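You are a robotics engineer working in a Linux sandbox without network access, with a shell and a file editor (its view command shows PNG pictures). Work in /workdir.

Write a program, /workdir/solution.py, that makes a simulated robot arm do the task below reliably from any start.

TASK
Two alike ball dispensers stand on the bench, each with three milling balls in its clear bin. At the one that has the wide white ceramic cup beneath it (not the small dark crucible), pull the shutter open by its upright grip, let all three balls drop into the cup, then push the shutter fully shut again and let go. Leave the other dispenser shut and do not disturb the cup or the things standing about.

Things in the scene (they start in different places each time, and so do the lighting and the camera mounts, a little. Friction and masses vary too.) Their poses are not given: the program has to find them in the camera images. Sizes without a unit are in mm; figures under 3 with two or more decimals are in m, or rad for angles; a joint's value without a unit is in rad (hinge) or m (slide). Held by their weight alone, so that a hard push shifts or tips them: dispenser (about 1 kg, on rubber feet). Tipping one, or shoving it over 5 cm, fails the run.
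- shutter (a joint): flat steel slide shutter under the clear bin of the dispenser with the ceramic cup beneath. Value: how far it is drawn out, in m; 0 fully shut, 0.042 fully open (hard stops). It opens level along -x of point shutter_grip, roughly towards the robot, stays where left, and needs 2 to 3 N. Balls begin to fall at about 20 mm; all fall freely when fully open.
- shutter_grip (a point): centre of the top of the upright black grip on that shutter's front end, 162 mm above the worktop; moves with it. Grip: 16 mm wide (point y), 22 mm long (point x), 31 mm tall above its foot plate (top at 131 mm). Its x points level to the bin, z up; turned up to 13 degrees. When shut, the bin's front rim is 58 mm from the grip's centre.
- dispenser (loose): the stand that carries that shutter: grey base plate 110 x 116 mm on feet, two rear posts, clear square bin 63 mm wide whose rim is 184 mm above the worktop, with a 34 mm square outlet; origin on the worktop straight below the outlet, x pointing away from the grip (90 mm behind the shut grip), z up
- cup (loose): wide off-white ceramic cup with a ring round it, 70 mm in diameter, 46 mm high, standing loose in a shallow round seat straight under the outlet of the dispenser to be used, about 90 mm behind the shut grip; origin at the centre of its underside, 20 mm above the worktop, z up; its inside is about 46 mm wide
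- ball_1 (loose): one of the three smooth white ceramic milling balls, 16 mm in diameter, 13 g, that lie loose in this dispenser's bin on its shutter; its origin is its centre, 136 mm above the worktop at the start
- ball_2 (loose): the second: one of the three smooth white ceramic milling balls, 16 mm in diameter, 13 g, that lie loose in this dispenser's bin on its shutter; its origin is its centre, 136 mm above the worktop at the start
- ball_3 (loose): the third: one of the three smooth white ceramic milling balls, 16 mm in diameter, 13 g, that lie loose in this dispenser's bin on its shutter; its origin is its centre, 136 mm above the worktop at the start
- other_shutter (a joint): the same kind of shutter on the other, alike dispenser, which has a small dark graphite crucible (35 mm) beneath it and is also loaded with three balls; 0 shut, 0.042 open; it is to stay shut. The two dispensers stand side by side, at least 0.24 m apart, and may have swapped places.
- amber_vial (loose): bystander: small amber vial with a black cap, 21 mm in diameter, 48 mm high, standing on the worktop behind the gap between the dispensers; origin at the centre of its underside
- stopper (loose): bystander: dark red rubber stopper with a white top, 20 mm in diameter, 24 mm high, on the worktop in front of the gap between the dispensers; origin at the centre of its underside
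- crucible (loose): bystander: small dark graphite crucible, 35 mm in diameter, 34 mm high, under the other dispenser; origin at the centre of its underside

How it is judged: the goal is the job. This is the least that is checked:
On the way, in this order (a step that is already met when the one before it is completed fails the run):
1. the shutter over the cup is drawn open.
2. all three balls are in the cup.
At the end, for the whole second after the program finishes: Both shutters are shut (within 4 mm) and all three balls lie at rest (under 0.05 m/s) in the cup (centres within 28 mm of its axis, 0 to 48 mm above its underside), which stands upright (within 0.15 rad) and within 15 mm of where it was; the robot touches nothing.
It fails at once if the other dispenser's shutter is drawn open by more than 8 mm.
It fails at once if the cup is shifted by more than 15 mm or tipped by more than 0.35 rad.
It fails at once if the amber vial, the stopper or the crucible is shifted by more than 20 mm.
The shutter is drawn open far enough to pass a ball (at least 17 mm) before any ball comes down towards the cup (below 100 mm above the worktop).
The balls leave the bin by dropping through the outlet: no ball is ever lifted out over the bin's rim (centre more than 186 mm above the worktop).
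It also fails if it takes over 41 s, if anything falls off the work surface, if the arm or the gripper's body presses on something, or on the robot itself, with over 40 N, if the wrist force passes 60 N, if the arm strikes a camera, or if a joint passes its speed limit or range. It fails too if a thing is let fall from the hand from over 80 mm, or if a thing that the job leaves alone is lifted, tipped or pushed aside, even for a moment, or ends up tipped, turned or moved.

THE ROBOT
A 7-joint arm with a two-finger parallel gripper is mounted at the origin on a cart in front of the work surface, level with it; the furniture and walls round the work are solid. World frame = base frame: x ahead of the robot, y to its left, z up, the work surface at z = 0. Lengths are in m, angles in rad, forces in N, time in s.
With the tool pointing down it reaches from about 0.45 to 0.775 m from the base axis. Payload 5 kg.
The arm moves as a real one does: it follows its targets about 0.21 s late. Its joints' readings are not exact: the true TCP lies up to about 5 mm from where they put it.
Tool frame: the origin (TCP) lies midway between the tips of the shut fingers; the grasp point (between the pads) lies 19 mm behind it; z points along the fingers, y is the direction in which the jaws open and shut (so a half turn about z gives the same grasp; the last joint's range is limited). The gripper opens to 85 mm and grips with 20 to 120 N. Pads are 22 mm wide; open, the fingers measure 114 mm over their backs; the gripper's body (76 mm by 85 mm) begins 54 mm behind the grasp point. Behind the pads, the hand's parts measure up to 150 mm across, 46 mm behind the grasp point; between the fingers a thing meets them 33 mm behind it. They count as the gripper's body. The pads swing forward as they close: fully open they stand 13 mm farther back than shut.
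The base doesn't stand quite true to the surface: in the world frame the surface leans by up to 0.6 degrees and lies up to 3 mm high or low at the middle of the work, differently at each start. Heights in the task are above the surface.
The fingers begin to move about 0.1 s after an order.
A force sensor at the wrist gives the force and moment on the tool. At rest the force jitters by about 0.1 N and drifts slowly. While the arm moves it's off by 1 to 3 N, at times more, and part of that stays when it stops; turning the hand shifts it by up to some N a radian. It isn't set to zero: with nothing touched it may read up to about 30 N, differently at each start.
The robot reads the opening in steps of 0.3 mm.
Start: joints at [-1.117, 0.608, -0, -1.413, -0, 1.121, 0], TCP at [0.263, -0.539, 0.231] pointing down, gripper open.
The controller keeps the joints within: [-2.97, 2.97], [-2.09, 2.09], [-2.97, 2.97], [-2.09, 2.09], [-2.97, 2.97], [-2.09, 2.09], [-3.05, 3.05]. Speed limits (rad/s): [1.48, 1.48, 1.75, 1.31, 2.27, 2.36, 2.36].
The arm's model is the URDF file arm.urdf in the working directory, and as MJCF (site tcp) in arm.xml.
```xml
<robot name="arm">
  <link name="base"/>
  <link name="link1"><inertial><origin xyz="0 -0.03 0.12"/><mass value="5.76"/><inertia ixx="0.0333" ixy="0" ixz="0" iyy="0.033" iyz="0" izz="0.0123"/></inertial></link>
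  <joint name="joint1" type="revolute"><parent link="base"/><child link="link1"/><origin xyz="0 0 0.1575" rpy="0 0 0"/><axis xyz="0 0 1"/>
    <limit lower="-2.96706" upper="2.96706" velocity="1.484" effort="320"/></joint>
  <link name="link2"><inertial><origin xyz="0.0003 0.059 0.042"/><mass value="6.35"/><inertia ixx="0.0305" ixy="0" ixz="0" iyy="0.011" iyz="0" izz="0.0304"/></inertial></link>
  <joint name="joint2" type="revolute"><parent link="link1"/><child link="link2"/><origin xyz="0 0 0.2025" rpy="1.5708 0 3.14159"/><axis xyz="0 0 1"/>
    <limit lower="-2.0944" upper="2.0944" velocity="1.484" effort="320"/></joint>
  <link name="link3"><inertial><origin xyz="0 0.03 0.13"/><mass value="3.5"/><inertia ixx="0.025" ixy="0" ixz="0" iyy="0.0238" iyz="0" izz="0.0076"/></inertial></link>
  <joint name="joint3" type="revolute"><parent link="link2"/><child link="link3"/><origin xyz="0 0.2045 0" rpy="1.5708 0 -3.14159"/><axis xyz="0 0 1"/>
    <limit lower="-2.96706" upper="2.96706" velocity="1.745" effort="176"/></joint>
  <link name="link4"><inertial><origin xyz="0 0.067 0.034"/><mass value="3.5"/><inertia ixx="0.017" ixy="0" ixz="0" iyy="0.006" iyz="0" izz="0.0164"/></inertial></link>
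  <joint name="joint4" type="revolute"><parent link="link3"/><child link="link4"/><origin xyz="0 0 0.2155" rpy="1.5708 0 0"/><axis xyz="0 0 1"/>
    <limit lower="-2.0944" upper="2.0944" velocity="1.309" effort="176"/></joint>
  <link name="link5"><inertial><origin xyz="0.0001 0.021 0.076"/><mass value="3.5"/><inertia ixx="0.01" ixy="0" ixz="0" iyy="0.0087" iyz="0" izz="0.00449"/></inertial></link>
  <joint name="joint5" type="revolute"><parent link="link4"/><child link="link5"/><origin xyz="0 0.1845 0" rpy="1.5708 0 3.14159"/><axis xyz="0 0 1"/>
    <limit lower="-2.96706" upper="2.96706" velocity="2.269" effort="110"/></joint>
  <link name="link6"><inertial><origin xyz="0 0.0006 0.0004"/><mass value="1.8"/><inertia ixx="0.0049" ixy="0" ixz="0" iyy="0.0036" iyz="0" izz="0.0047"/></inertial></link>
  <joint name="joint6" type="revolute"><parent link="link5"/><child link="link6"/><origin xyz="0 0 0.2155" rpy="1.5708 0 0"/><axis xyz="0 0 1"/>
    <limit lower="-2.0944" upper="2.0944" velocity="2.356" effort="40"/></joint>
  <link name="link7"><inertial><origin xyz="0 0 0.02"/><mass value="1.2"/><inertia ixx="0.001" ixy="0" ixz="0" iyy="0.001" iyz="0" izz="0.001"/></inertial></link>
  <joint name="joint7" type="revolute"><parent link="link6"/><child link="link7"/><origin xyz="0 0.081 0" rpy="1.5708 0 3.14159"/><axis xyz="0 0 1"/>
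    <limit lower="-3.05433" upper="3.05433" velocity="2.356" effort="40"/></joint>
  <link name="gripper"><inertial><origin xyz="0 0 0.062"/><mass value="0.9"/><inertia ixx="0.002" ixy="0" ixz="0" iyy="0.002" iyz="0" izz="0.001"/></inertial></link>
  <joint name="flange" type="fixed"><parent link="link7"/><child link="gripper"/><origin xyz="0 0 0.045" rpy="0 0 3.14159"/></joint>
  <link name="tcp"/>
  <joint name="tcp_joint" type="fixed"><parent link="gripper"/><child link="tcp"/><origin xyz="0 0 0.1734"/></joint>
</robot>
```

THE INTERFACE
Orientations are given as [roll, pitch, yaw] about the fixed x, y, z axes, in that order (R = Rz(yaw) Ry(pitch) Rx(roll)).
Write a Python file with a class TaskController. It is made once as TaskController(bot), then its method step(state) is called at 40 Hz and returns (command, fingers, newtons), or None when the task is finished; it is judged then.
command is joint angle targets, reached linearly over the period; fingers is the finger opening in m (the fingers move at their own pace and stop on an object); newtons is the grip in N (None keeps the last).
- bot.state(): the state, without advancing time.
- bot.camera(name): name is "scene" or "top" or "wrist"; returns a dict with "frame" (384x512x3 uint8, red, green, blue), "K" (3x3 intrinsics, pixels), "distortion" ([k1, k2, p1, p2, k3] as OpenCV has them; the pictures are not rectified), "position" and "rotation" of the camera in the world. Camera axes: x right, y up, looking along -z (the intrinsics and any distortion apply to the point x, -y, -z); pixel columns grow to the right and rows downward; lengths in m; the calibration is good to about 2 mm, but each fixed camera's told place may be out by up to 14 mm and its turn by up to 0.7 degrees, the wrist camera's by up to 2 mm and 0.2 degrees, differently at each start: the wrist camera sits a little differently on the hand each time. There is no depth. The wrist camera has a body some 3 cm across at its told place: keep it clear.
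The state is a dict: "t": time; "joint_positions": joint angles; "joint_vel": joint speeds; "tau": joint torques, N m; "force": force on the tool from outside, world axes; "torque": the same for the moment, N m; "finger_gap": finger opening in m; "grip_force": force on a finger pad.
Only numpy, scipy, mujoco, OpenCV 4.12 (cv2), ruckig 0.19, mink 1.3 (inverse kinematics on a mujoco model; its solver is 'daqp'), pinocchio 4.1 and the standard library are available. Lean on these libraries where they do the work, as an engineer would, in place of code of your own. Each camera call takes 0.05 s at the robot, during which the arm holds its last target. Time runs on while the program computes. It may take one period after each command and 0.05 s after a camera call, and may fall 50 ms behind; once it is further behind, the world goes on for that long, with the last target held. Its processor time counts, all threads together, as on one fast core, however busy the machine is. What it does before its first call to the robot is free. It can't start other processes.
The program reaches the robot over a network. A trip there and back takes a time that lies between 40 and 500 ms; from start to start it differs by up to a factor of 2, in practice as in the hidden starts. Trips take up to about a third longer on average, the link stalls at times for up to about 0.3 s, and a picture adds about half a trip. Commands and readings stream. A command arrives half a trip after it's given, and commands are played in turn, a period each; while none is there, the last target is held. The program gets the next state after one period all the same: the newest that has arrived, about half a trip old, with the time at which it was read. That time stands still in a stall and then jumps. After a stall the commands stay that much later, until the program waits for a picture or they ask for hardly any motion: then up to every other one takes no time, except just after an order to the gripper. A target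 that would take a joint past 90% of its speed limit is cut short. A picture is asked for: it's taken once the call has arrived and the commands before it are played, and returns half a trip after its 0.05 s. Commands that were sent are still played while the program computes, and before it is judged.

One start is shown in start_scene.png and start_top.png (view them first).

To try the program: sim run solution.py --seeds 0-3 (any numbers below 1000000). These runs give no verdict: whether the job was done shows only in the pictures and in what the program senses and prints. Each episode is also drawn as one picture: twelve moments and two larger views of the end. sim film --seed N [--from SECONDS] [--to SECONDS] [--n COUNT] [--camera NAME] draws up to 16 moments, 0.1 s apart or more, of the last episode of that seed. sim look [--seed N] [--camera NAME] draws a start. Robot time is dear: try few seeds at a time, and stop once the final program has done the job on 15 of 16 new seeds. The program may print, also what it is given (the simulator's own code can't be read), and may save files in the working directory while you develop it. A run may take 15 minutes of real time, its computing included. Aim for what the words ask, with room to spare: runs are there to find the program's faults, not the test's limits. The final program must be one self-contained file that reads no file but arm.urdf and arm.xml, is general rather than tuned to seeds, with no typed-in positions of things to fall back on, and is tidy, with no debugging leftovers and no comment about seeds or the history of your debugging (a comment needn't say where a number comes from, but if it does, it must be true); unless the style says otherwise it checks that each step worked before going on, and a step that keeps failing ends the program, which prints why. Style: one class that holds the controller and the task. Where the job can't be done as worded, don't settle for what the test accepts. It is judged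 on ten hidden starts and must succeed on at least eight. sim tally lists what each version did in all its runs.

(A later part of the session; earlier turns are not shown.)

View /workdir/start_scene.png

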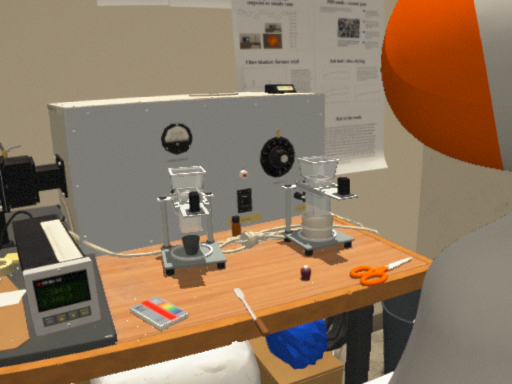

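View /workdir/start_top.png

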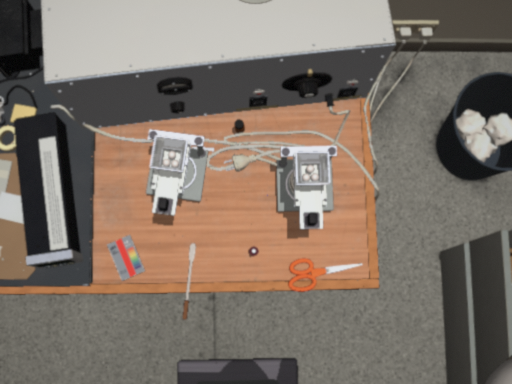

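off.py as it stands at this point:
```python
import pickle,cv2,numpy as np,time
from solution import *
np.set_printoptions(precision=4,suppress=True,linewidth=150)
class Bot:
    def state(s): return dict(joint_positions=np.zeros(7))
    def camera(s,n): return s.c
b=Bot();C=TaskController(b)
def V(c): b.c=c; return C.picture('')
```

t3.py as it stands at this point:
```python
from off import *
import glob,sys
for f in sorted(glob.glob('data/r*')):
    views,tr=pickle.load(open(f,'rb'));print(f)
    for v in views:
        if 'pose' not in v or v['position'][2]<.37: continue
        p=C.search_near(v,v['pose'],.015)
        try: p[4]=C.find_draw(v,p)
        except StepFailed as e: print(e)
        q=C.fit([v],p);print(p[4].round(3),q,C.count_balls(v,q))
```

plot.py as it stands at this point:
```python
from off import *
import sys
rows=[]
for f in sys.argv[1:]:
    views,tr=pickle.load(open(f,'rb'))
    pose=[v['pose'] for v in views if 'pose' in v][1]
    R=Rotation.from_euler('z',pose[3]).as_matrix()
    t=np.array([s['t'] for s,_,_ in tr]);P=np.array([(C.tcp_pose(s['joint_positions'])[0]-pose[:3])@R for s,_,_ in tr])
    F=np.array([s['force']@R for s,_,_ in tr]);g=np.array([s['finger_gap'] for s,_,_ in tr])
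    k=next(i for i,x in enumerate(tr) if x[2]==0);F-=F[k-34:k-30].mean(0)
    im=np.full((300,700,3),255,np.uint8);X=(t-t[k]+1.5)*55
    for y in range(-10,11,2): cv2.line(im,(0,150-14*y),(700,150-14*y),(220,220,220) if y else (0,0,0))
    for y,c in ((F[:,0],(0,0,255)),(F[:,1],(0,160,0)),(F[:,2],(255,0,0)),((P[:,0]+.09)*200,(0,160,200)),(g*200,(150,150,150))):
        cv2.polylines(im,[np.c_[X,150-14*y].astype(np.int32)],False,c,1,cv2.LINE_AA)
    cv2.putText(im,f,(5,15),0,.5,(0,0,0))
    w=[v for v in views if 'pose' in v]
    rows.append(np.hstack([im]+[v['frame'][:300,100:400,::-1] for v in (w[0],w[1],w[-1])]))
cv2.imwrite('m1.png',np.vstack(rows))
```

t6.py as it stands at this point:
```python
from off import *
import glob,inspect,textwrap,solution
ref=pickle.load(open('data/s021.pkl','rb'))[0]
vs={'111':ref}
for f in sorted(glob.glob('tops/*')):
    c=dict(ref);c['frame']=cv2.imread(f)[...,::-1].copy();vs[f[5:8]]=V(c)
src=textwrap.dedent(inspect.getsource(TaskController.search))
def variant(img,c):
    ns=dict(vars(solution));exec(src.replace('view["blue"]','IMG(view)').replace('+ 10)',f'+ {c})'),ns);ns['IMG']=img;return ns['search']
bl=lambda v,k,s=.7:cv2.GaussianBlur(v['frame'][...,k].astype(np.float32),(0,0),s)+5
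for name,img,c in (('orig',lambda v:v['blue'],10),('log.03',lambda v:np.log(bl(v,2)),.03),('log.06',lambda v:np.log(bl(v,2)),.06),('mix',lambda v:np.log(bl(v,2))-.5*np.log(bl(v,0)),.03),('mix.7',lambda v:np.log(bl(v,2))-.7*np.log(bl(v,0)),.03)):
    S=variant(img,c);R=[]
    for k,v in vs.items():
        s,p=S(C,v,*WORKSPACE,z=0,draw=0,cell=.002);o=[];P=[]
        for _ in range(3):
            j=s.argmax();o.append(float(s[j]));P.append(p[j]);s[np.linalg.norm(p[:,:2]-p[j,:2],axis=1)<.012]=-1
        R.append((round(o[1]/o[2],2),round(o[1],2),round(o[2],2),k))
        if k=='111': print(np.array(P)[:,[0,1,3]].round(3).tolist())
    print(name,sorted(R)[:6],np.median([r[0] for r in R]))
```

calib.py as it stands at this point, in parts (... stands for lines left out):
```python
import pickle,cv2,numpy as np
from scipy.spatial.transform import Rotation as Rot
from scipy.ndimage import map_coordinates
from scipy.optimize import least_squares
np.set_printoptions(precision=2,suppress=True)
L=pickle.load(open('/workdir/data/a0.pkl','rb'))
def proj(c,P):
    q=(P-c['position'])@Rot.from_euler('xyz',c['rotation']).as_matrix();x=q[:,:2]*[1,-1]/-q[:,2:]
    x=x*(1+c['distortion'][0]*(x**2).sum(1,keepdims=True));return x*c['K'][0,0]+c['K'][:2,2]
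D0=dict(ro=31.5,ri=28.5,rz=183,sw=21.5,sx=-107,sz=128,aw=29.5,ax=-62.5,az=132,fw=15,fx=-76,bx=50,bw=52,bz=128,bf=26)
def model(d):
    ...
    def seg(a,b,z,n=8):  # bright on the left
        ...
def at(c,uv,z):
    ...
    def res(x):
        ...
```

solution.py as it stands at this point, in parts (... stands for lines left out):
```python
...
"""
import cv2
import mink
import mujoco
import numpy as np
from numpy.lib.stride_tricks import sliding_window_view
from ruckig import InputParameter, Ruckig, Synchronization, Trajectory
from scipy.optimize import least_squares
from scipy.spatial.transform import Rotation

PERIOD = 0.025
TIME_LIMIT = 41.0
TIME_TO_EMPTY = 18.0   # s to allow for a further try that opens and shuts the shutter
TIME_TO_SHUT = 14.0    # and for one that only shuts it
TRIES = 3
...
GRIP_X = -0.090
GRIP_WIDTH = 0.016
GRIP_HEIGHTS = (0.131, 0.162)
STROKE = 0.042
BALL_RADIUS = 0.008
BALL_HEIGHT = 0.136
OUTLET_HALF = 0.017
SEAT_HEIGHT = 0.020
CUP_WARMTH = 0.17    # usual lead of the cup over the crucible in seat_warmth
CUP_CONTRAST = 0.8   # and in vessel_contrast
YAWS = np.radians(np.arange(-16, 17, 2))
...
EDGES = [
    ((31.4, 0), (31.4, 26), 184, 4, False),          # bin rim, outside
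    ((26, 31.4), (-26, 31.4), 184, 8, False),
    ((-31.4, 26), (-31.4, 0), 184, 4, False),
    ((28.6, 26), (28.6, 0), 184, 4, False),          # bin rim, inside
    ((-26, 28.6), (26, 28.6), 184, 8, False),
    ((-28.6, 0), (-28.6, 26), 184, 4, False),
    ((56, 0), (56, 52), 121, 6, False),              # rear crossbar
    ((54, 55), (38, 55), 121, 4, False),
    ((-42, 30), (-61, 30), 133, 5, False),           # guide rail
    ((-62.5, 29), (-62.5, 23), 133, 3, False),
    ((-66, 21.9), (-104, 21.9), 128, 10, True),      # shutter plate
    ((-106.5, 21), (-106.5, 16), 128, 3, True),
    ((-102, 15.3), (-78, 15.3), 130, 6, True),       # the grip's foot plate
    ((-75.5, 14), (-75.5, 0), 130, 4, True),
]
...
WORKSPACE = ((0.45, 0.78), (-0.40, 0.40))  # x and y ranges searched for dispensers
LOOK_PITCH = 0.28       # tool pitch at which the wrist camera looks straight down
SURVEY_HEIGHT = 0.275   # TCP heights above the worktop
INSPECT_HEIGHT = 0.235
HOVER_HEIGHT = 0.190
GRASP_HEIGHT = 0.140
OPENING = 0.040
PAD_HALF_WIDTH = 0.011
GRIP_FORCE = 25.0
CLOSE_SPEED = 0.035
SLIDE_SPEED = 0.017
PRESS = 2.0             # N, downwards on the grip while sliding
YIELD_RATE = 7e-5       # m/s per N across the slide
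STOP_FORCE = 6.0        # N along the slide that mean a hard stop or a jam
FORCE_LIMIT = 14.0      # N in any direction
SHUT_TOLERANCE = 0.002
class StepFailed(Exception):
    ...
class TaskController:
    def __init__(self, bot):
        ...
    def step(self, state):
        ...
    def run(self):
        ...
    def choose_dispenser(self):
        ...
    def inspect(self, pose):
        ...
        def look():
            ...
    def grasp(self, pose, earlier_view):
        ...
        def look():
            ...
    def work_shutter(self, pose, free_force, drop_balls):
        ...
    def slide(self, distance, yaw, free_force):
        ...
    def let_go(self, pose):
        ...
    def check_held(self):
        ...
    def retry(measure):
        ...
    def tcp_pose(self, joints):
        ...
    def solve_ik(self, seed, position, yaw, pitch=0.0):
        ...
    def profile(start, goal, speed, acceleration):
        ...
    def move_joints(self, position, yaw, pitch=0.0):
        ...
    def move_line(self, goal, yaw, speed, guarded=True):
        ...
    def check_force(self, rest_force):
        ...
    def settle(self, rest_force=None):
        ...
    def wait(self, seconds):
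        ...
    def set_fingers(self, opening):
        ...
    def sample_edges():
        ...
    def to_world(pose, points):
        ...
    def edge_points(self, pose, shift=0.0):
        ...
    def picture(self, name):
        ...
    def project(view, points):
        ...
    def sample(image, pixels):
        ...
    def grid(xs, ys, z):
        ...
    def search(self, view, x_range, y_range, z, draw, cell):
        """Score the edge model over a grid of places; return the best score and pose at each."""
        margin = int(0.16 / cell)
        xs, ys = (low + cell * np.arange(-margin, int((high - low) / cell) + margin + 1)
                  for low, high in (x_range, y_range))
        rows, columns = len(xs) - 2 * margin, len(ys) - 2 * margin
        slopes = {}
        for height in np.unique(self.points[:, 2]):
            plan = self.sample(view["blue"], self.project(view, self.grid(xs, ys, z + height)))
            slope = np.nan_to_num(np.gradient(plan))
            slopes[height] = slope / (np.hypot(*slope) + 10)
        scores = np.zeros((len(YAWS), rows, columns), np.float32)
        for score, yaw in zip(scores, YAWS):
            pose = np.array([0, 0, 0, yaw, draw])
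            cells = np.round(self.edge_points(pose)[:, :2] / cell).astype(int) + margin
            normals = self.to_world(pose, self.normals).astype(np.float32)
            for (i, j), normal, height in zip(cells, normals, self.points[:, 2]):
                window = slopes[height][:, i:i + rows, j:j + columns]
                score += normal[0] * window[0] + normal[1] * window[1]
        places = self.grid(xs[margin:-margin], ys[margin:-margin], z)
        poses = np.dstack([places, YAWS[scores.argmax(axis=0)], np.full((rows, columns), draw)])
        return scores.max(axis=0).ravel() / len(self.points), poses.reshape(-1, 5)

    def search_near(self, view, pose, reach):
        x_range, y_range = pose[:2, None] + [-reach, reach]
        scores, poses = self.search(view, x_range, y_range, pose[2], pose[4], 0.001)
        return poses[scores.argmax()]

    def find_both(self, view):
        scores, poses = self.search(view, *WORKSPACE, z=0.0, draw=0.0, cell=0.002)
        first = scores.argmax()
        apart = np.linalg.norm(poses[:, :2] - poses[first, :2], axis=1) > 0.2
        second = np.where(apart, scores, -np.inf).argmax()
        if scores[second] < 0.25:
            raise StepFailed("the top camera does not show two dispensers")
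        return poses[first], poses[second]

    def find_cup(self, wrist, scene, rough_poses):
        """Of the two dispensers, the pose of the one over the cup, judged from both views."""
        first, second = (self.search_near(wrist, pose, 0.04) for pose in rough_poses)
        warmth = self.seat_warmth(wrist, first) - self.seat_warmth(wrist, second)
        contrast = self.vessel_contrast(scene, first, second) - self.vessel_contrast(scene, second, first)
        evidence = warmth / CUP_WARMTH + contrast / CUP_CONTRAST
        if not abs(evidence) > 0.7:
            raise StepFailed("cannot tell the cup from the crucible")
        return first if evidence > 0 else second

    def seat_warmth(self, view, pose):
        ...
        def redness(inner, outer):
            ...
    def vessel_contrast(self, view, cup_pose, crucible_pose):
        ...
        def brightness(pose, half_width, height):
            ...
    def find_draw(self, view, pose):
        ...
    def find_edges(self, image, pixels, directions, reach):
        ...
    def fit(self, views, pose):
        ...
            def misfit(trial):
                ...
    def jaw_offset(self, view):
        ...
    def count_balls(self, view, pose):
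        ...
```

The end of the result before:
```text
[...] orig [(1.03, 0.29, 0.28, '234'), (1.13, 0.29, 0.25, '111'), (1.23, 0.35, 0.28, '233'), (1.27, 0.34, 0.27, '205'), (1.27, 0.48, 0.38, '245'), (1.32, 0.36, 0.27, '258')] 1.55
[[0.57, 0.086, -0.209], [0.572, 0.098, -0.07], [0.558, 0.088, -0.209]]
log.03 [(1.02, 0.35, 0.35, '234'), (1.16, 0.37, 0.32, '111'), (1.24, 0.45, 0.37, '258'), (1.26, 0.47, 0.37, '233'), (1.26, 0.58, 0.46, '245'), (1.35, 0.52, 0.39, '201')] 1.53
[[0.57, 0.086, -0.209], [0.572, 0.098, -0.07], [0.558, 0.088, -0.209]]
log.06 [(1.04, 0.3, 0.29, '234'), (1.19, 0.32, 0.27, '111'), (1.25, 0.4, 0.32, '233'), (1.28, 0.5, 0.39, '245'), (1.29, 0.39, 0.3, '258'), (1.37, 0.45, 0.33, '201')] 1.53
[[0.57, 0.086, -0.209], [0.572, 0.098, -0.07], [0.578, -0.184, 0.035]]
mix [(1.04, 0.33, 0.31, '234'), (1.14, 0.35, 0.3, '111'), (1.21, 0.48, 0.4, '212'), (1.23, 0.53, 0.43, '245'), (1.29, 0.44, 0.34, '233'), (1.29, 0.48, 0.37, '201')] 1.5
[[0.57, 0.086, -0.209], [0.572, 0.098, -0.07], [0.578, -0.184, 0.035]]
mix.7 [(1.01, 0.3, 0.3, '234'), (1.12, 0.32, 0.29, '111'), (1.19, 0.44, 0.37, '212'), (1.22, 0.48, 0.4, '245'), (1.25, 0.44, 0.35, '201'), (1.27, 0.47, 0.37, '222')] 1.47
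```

```bash
cd /workdir; cat > t7.py <<'E'
from off import *
import glob
ref=pickle.load(open('data/s021.pkl','rb'))[0]
vs={'111':ref}
for k in ('234','233','205','245','258'):
    c=dict(ref);c['frame']=cv2.imread(f'tops/{k}.png')[...,::-1].copy();vs[k]=V(c)
T=[]
for k,v in vs.items():
    s,p=C.search(v,*WORKSPACE,z=0,draw=0,cell=.002);j=s.argmax();j2=np.where(np.linalg.norm(p[:,:2]-p[j,:2],axis=1)>.2,s,-1).argmax();print(k,s[j],s[j2],p[j],p[j2])
    im=cv2.resize(v['frame'][110:260,130:390,::-1],None,fx=3.5,fy=3.5,interpolation=cv2.INTER_CUBIC)
    for q in (p[j],p[j2]):
        for u in (C.project(v,C.edge_points(q))-[130,110]+.5)*3.5: cv2.circle(im,tuple(u.astype(int)),1,(0,255,0),-1)
    T.append(im)
cv2.imwrite('m1.png',np.vstack([np.hstack(T[i:i+2]) for i in range(0,6,2)]))
E
python3 t7.py
```

View /workdir/m1.png

```text
111 0.42108628 0.21181525 [ 0.57    0.086   0.     -0.2094  0.    ] [ 0.58   -0.182   0.      0.0349  0.    ]
234 0.4419438 0.20369896 [ 0.588   0.104   0.     -0.1396  0.    ] [ 0.594  -0.18    0.     -0.1396  0.    ]
233 0.50407255 0.34597242 [ 0.58    0.1     0.     -0.1396  0.    ] [ 0.56   -0.182   0.     -0.1396  0.    ]
205 0.49102983 0.34214637 [0.638  0.092  0.     0.1745 0.    ] [ 0.606  -0.204   0.     -0.1047  0.    ]
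245 0.54598767 0.47950923 [ 0.596  -0.176   0.     -0.1745  0.    ] [ 0.598   0.106   0.     -0.1396  0.    ]
258 0.38444763 0.36054793 [ 0.606   0.132   0.     -0.0349  0.    ] [ 0.602  -0.152   0.     -0.2094  0.    ]
```

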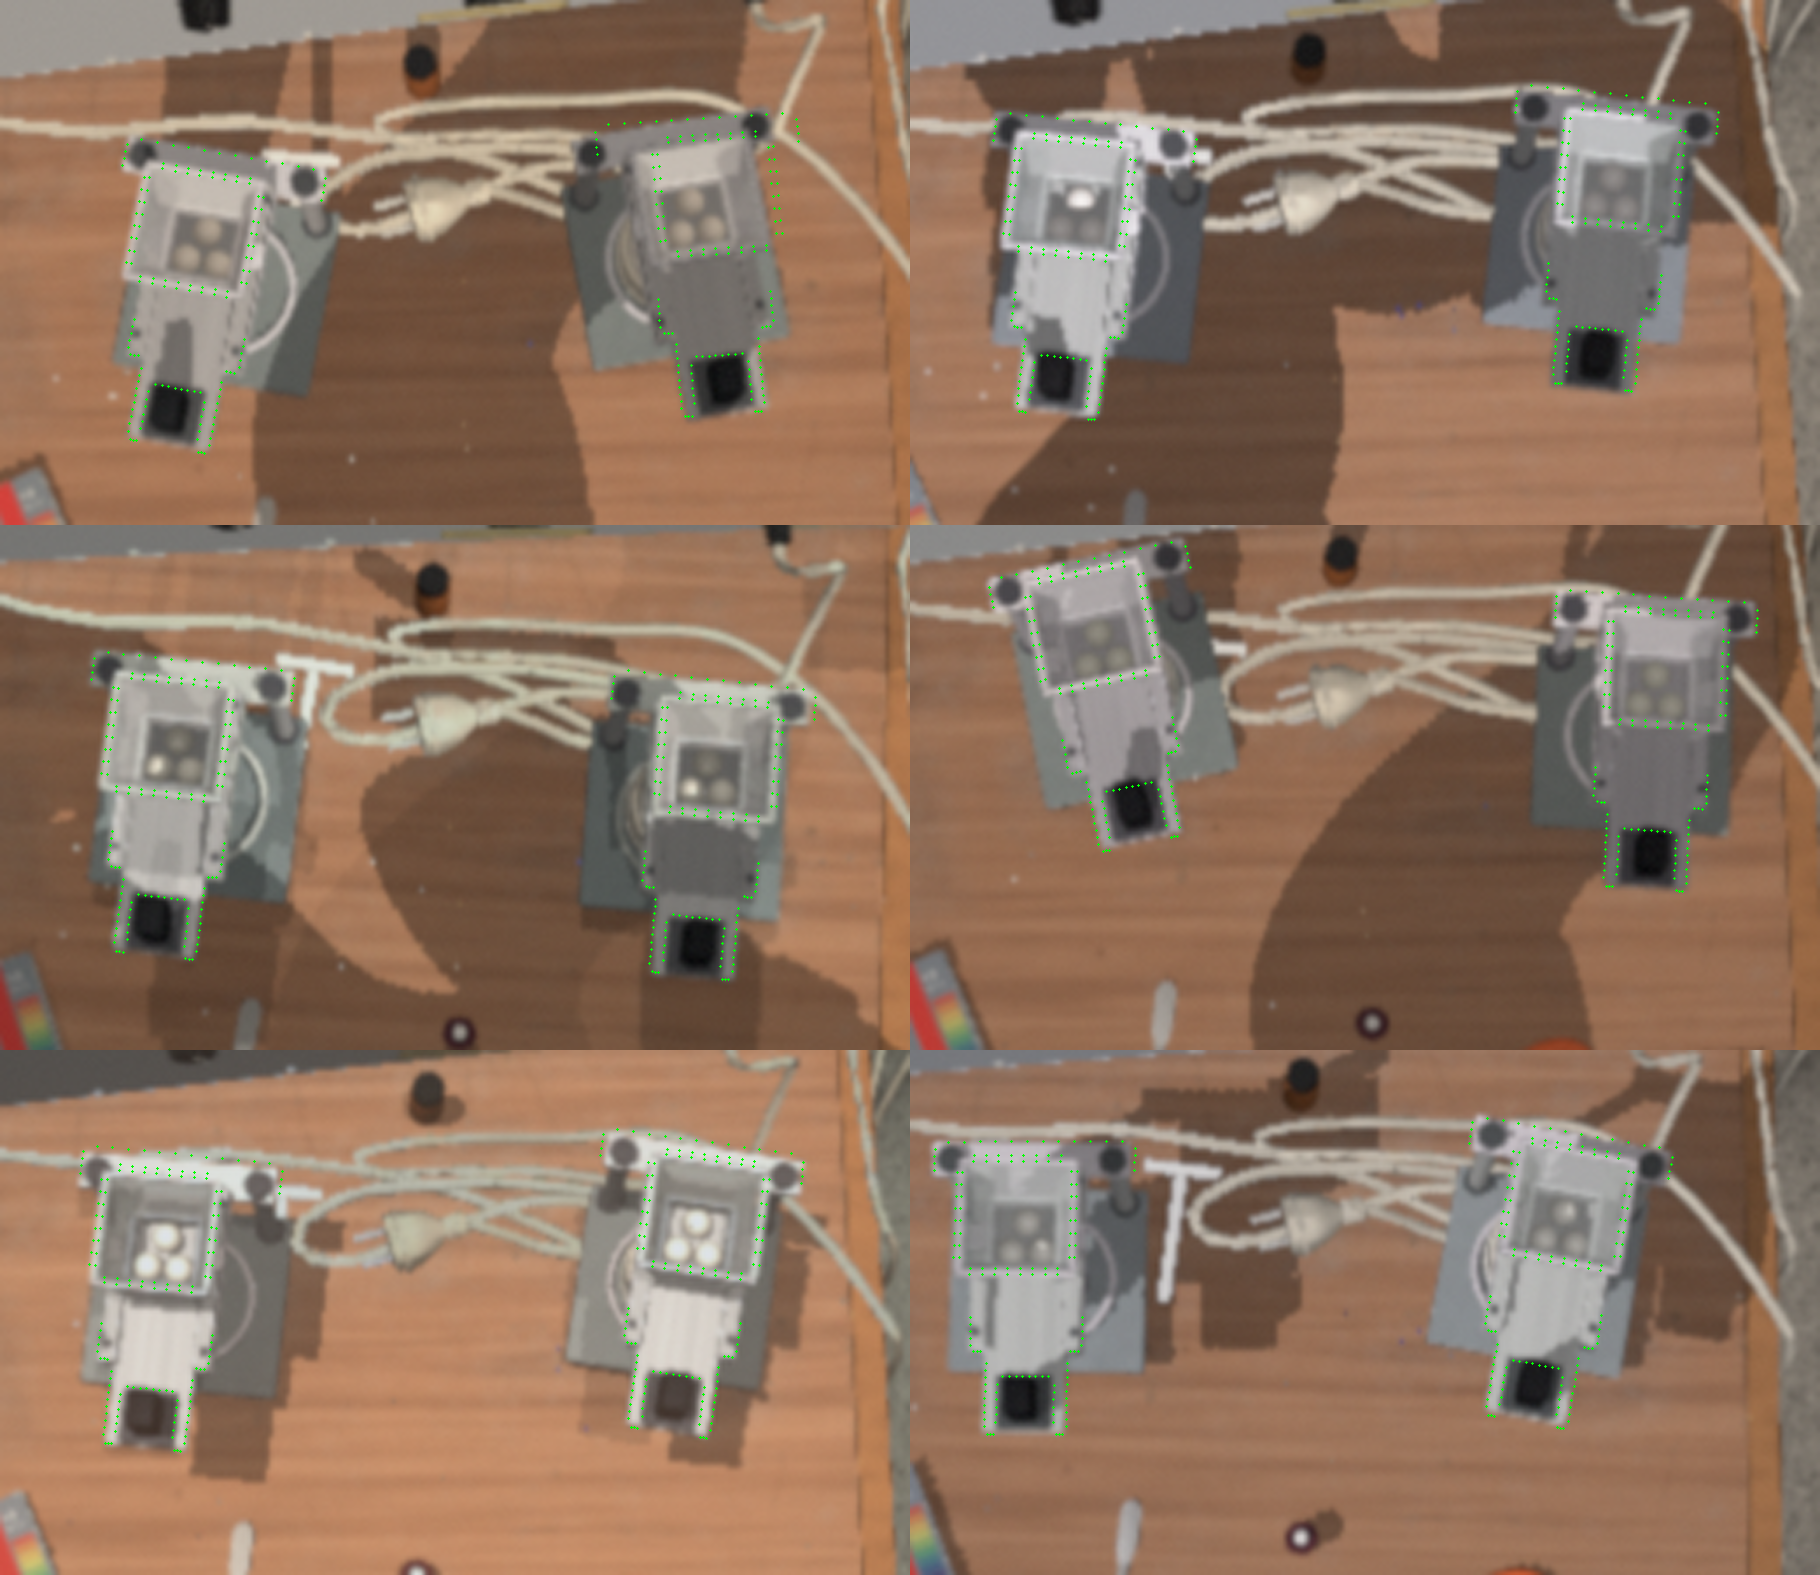

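```bash
cd /workdir; python3 - <<'E'
s=open('solution.py').read()
s=s.replace('''            slope = np.nan_to_num(np.gradient(plan))
            slopes[height] = slope / (np.hypot(*slope) + 10)''','''            slope = np.nan_to_num(np.gradient(np.log(plan + 5)))  # relative, so that shade matters little
            slopes[height] = slope / (np.hypot(*slope) + 0.05)''')
s=s.replace('''    def find_both(self, view):
        scores, poses = self.search(view, *WORKSPACE, z=0.0, draw=0.0, cell=0.002)
''','''    def find_both(self, view):
        """The two places, well apart, where the edges match best and the grip is black."""
        scores, poses = self.search(view, *WORKSPACE, z=0.0, draw=0.0, cell=0.002)
        grips = poses[:, :3] + np.c_[GRIP_X * np.cos(poses[:, 3]), GRIP_X * np.sin(poses[:, 3]),
                                     np.full(len(poses), GRIP_HEIGHTS[1])]
        value = cv2.blur(view["frame"].max(axis=2).astype(np.float32), (7, 7))
        shade = map_coordinates(value, self.project(view, grips).T[::-1], order=1, cval=255)
        scores *= np.clip(1.5 - 1.5 * shade / np.median(shade), 0.3, 1.0)
        self.dbg = scores, poses
''').replace("scores[second] < 0.25","scores[second] < 0.15").replace("from scipy.optimize","from scipy.ndimage import map_coordinates\nfrom scipy.optimize")
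open('solution.py','w').write(s)
E
cat > t8.py <<'E'
from off import *
import glob
ref=pickle.load(open('data/s021.pkl','rb'))[0]
vs={'111':ref}
for f in sorted(glob.glob('tops/*')):
    c=dict(ref);c['frame']=cv2.imread(f)[...,::-1].copy();vs[f[5:8]]=V(c)
R=[]
for k,v in vs.items():
    a,b=C.find_both(v);s,p=C.dbg;d=[np.linalg.norm(p[:,:2]-q[:2],axis=1) for q in (a,b)]
    far=s[(d[0]>.025)&(d[1]>.025)].max();t=s[d[1]<1e-4].max();R.append((round(float(t/far),2),round(float(t),2),round(float(far),2),k))
print(sorted(R)[:8],min(r[1] for r in R),max(r[2] for r in R))
for f in sorted(glob.glob('data/s*'))+sorted(glob.glob('data/r*'))[-4:]:
    d=pickle.load(open(f,'rb'));top,sc,w=d[:3] if isinstance(d[0],dict) else d[0][:3]
    rough=C.find_both(top);o=[]
    for q in rough:
        xr,yr=q[:2,None]+[-.04,.04];s,p=C.search(w,xr,yr,0,0,.001);j=s.argmax()
        o.append((round(float(s[j]),2),round(float(s[np.linalg.norm(p[:,:2]-p[j,:2],axis=1)>.008].max()),2),((p[j]-q)[:2]*1e3).round().tolist()))
    A,B=(C.search_near(w,q,.04) for q in rough)
    print(f,o,round(C.seat_warmth(w,A)-C.seat_warmth(w,B),2),round(C.vessel_contrast(sc,A,B)-C.vessel_contrast(sc,B,A),2))
E
python3 t8.py; python3 t3.py | grep -v data | awk '{print $1,$NF}' | tr '\n' ';'
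```

```text
[(1.08, 0.27, 0.25, '111'), (1.13, 0.26, 0.23, '234'), (1.52, 0.41, 0.27, '233'), (1.54, 0.41, 0.26, '258'), (1.7, 0.47, 0.28, '201'), (1.76, 0.46, 0.26, '257'), (1.82, 0.44, 0.24, '206'), (1.85, 0.49, 0.26, '110')] 0.26 0.29
data/s001.pkl [(0.62, 0.35, [-13.0, -1.0]), (0.59, 0.37, [-14.0, -1.0])] 0.19 0.78
data/s002.pkl [(0.58, 0.4, [-2.0, 14.0]), (0.55, 0.3, [0.0, 13.0])] 0.15 0.81
data/s003.pkl [(0.61, 0.37, [12.0, 2.0]), (0.57, 0.3, [14.0, -3.0])] -0.14 -0.84
data/s004.pkl [(0.55, 0.36, [6.0, 2.0]), (0.54, 0.35, [5.0, 6.0])] 0.18 0.88
data/s005.pkl [(0.48, 0.29, [1.0, 8.0]), (0.56, 0.31, [-2.0, 3.0])] -0.2 -0.88
data/s006.pkl [(0.67, 0.38, [-14.0, -3.0]), (0.68, 0.4, [-14.0, -5.0])] -0.16 -1.0
data/s007.pkl [(0.56, 0.32, [-3.0, 2.0]), (0.55, 0.32, [-1.0, 5.0])] 0.18 0.7
data/s008.pkl [(0.53, 0.33, [-1.0, 11.0]), (0.56, 0.33, [-1.0, 9.0])] 0.17 0.72
data/s021.pkl [(0.49, 0.28, [0.0, 19.0]), (0.57, 0.41, [1.0, 26.0])] -0.14 -0.41
data/r017.pkl [(0.59, 0.4, [-2.0, 14.0]), (0.55, 0.3, [0.0, 13.0])] 0.15 0.79
data/r018.pkl [(0.56, 0.32, [-3.0, 2.0]), (0.55, 0.32, [-1.0, 5.0])] 0.17 0.69
data/r019.pkl [(0.53, 0.33, [13.0, 1.0]), (0.59, 0.29, [16.0, 1.0])] 0.18 0.68
data/r020.pkl [(0.62, 0.35, [2.0, 0.0]), (0.55, 0.36, [1.0, 2.0])] 0.19 0.71
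-0.001 3;0.0 0;-0.001 3;0.039 0;0.039 0;-0.001 3;0.0 0;0.0 3;0.0 0;0.0 3;0.0 0;-0.001 3;0.0 0;-0.001 0;-0.001 3;0.0 0;-0.001 0;-0.001 3;-0.001 0;-0.001 0;-0.001 3;-0.001 0;0.0 3;-0.001 0;0.0 3;0.0 0;0.0 3;0.0 0;
```

```bash
cd /workdir; sed -i 's/far=s\[(d\[0\]>.025)&(d\[1\]>.025)\]/far=s[(d[0]>.045)\&(d[1]>.045)]/' t8.py; python3 t8.py | head -1
sed -i '/self.dbg = /d; s/self.search_near(wrist, pose, 0.04)/self.search_near(wrist, pose, 0.05)/' solution.py; cat solution.py dbg_tail.py > dbg.py; sim run dbg.py --seeds 111,234 | grep -v drawn;  python3 plot.py $(ls data/r* | tail -2)
```

View /workdir/m1.png

```text
[(1.54, 0.26, 0.17, '234'), (1.56, 0.27, 0.17, '111'), (2.34, 0.43, 0.19, '205'), (2.46, 0.5, 0.2, '238'), (2.47, 0.41, 0.17, '233'), (2.47, 0.44, 0.18, '222'), (2.48, 0.46, 0.19, '221'), (2.51, 0.44, 0.17, '206')] 0.26 0.21
seed 111: ran (22.68 s, 0.42 s of it while the program computed)
  peaks (forces smoothed over 0.04 s; joint_speed as a share of its limit): {'wrist_N': 5.82, 'joint_speed': 0.6}
  printed:
    t=4.9 fit [ 0.5801 -0.1566  0.0049  0.1464 -0.0003]
    balls 3
    t=6.7 fit [ 0.5801 -0.1566  0.005   0.1458 -0.0002]
    jaw 0.73
    t=9.5 held 0.01548 24.378671944141388
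    t=13.0 held 0.01548 24.584580659866333
    t=17.3 held 0.01548 24.757523238658905
    t=21.1 fit [ 0.5792 -0.1567  0.0041  0.1448 -0.0012]
    balls 0
    Done: 0 balls in the bin, shutter -1.2 mm out
seed 234: ran (22.02 s, 0.39 s of it while the program computed)
  peaks (forces smoothed over 0.04 s; joint_speed as a share of its limit): {'wrist_N': 6.07, 'joint_speed': 0.6}
  printed:
    t=4.5 fit [ 0.5877 -0.1877  0.0006 -0.1466 -0.0001]
    balls 3
    t=6.2 fit [ 0.5872 -0.1876  0.0018 -0.1487 -0.0007]
    jaw 1.36
    t=8.9 held 0.01548 24.404345154762268
    t=12.4 held 0.01548 24.674302339553833
    t=16.6 held 0.01548 25.116882026195526
    t=20.4 fit [ 0.5873 -0.1875  0.0005 -0.152  -0.0001]
    balls 0
    Done: 0 balls in the bin, shutter -0.1 mm out
2 run
```

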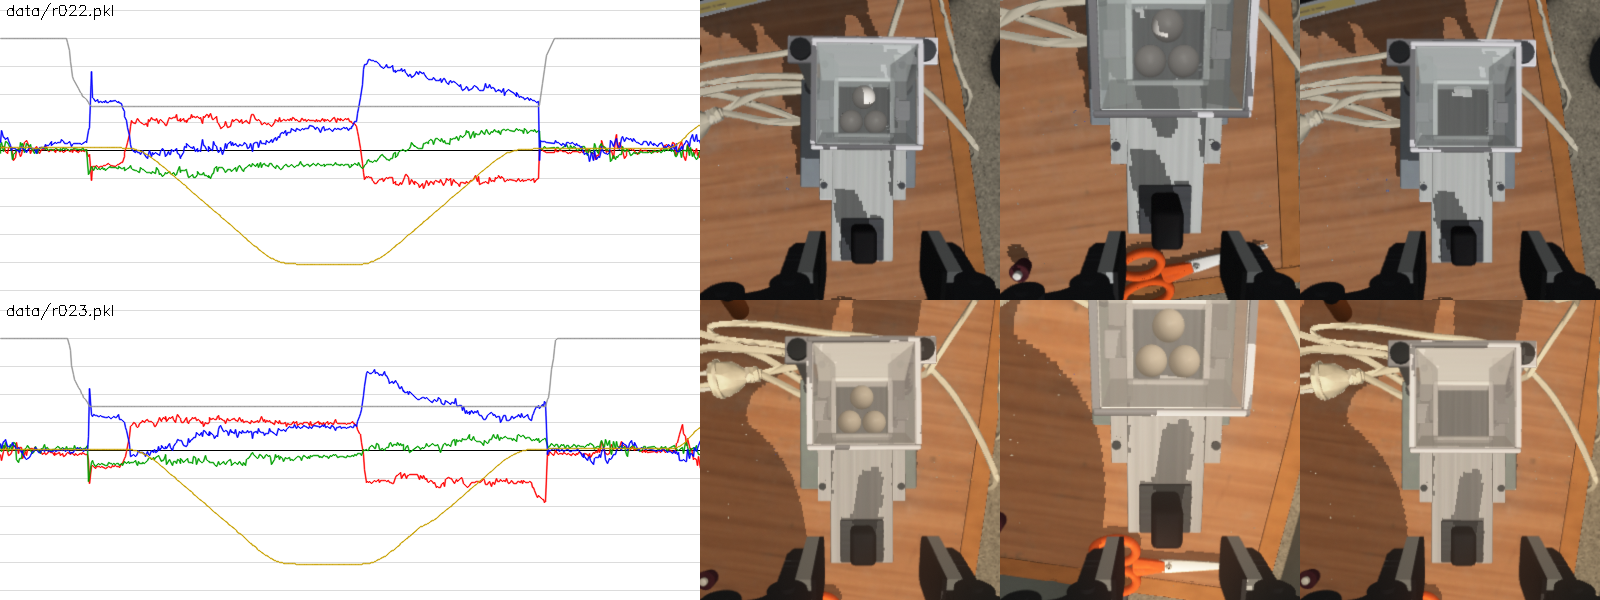

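```bash
cd /workdir; grep -n "dbg\|peaks\|self.shade\|seed " solution.py; sim run solution.py --seeds 300-315 | grep -v 'printed:\|drawn'; sim tally | tail -2; python3 - <<'E'
import cv2,glob,numpy as np
for k,r in enumerate((range(300,308),range(308,316))):
    T=[]
    for s in r:
        f=sorted(glob.glob(f'/workdir/pics/film_*_{s}.png'))
        if not f: T.append(np.zeros((300,965,3),np.uint8));continue
        im=cv2.imread(f[-1])
        a=cv2.resize(im[450:675,900:1200][60:200,60:240],(385,300),interpolation=cv2.INTER_CUBIC)
        b=cv2.resize(im[675:,:600],(400,300),interpolation=cv2.INTER_AREA);c=im[750:1050,700:1080]
        t=np.hstack([a,b[:,80:320],c[:,:340]]);cv2.putText(t,str(s),(5,25),0,.8,(0,255,255),2);T.append(t)
    cv2.imwrite(f'/workdir/m{k+1}.png',np.vstack([np.hstack(T[i:i+2]) for i in range(0,8,2)]))
E
```

View /workdir/m1.png

View /workdir/m2.png

```text
262:        seed = self.command.copy()
seed 300: ran (22.28 s, 0.36 s of it while the program computed)
  peaks (forces smoothed over 0.04 s; joint_speed as a share of its limit): {'wrist_N': 6.04, 'joint_speed': 0.61}
    Done: 0 balls in the bin, shutter 0.3 mm out
seed 301: ran (21.87 s, 0.4 s of it while the program computed)
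  peaks (forces smoothed over 0.04 s; joint_speed as a share of its limit): {'wrist_N': 7.57, 'joint_speed': 0.6}
    Done: 0 balls in the bin, shutter -0.1 mm out
seed 302: ran (21.67 s, 0.23 s of it while the program computed)
  peaks (forces smoothed over 0.04 s; joint_speed as a share of its limit): {'wrist_N': 5.82, 'joint_speed': 0.6}
    Done: 0 balls in the bin, shutter -0.9 mm out
seed 303: ran (21.77 s, 0.34 s of it while the program computed)
  peaks (forces smoothed over 0.04 s; joint_speed as a share of its limit): {'wrist_N': 6.09, 'joint_speed': 0.6}
    Done: 0 balls in the bin, shutter -0.1 mm out
seed 304: ran (21.95 s, 0.29 s of it while the program computed)
  peaks (forces smoothed over 0.04 s; joint_speed as a share of its limit): {'wrist_N': 7.08, 'joint_speed': 0.6}
    Done: 0 balls in the bin, shutter -0.2 mm out
seed 305: ran (22.31 s, 0.35 s of it while the program computed)
  peaks (forces smoothed over 0.04 s; joint_speed as a share of its limit): {'wrist_N': 6.5, 'joint_speed': 0.61}
    Done: 0 balls in the bin, shutter -0.9 mm out
seed 306: ran (22.28 s, 0.23 s of it while the program computed)
  peaks (forces smoothed over 0.04 s; joint_speed as a share of its limit): {'wrist_N': 5.99, 'joint_speed': 0.61}
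    Done: 0 balls in the bin, shutter -0.3 mm out
seed 307: ran (22.12 s, 0.24 s of it while the program computed)
  peaks (forces smoothed over 0.04 s; joint_speed as a share of its limit): {'wrist_N': 7.75, 'joint_speed': 0.61}
    Done: 0 balls in the bin, shutter 0.4 mm out
seed 308: ran (21.38 s, 0.18 s of it while the program computed)
  peaks (forces smoothed over 0.04 s; joint_speed as a share of its limit): {'wrist_N': 5.76, 'joint_speed': 0.6}
    Done: 0 balls in the bin, shutter -0.2 mm out
seed 309: ran (21.9 s, 0.28 s of it while the program computed)
  peaks (forces smoothed over 0.04 s; joint_speed as a share of its limit): {'wrist_N': 6.9, 'joint_speed': 0.6}
    Done: 0 balls in the bin, shutter -0.4 mm out
seed 310: ran (22.33 s, 0.32 s of it while the program computed)
  peaks (forces smoothed over 0.04 s; joint_speed as a share of its limit): {'wrist_N': 7.44, 'joint_speed': 0.6}
    Done: 0 balls in the bin, shutter -0.3 mm out
seed 311: ran (22.32 s, 0.32 s of it while the program computed)
  peaks (forces smoothed over 0.04 s; joint_speed as a share of its limit): {'wrist_N': 6.34, 'joint_speed': 0.61}
    Done: 0 balls in the bin, shutter -0.3 mm out
seed 312: ran (22.44 s, 0.28 s of it while the program computed)
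  peaks (forces smoothed over 0.04 s; joint_speed as a share of its limit): {'wrist_N': 6.98, 'joint_speed': 0.6}
    Done: 0 balls in the bin, shutter -0.3 mm out
seed 313: ran (21.98 s, 0.23 s of it while the program computed)
  peaks (forces smoothed over 0.04 s; joint_speed as a share of its limit): {'wrist_N': 6.03, 'joint_speed': 0.61}
    Done: 0 balls in the bin, shutter -0.3 mm out
seed 314: ran (21.67 s, 0.35 s of it while the program computed)
  peaks (forces smoothed over 0.04 s; joint_speed as a share of its limit): {'wrist_N': 6.04, 'joint_speed': 0.61}
    Done: 0 balls in the bin, shutter -1.1 mm out
seed 315: ran (21.83 s, 0.23 s of it while the program computed)
  peaks (forces smoothed over 0.04 s; joint_speed as a share of its limit): {'wrist_N': 7.02, 'joint_speed': 0.61}
    Done: 0 balls in the bin, shutter -0.3 mm out
16 run
version 9, dbg.py: 2 runs, on seeds 111,234; peak wrist force 6 N, highest fall 79 mm, largest shift of a thing to be left alone 0 mm
version 10, solution.py as it stands: 16 runs, on seeds 300-315; peak wrist force 8 N, highest fall 85 mm, largest shift of a thing to be left alone 1 mm
```

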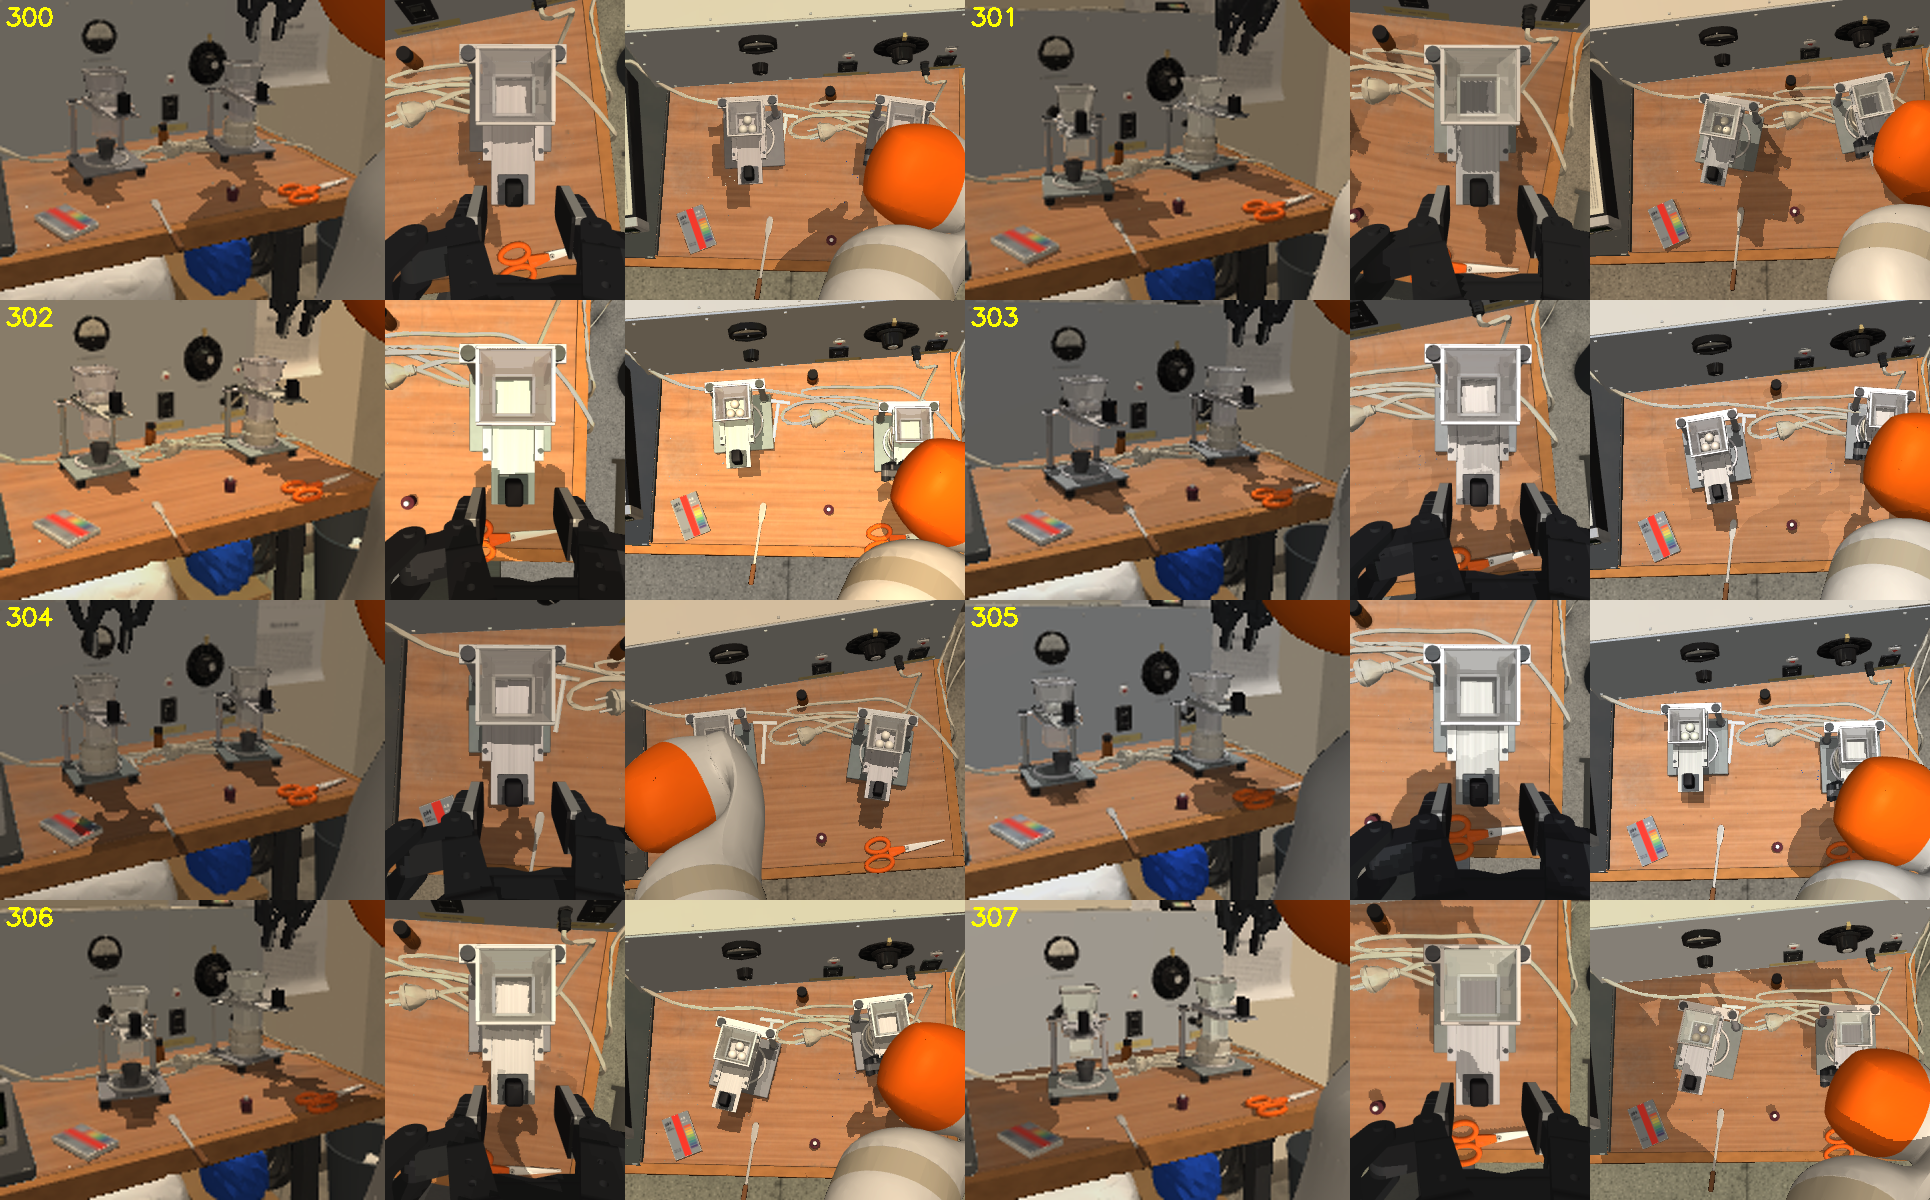

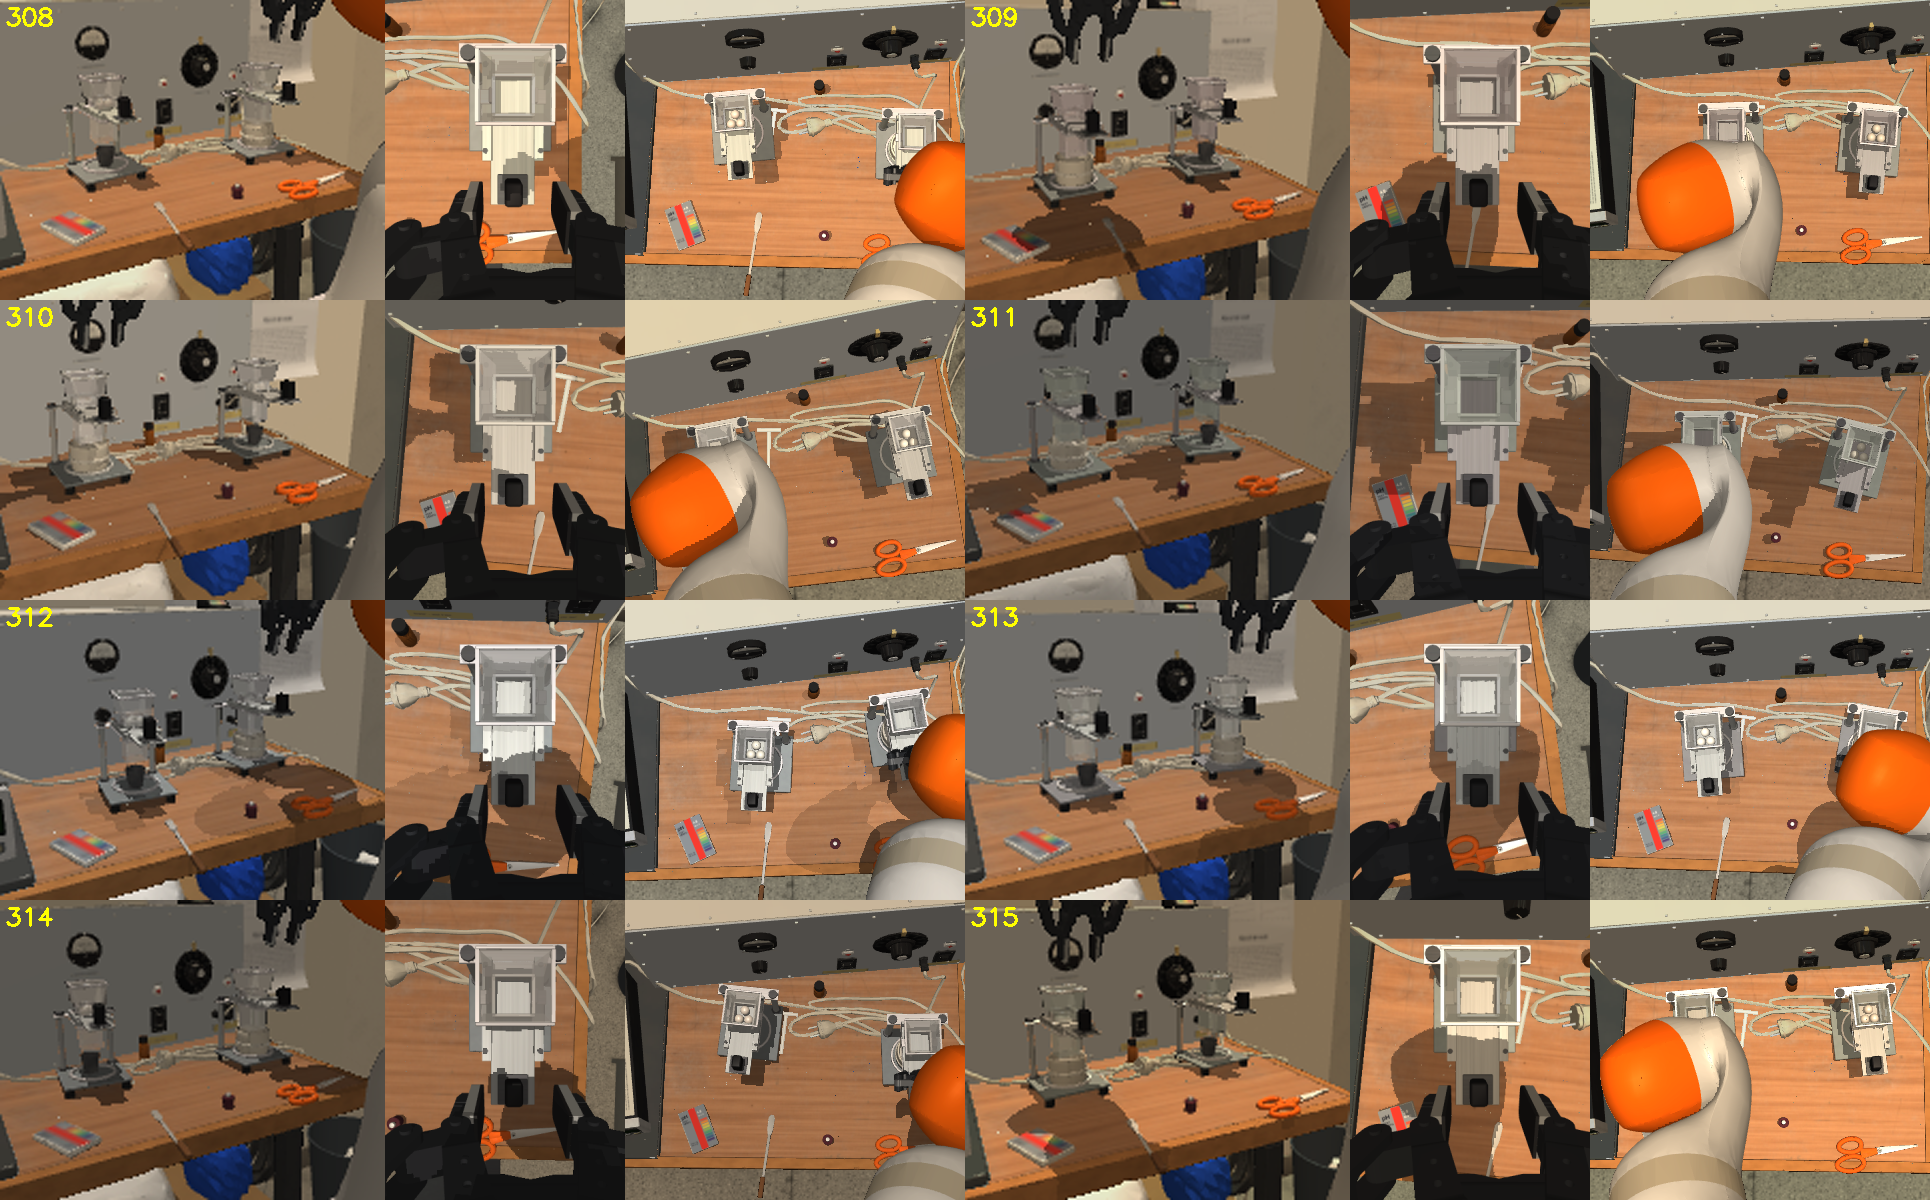

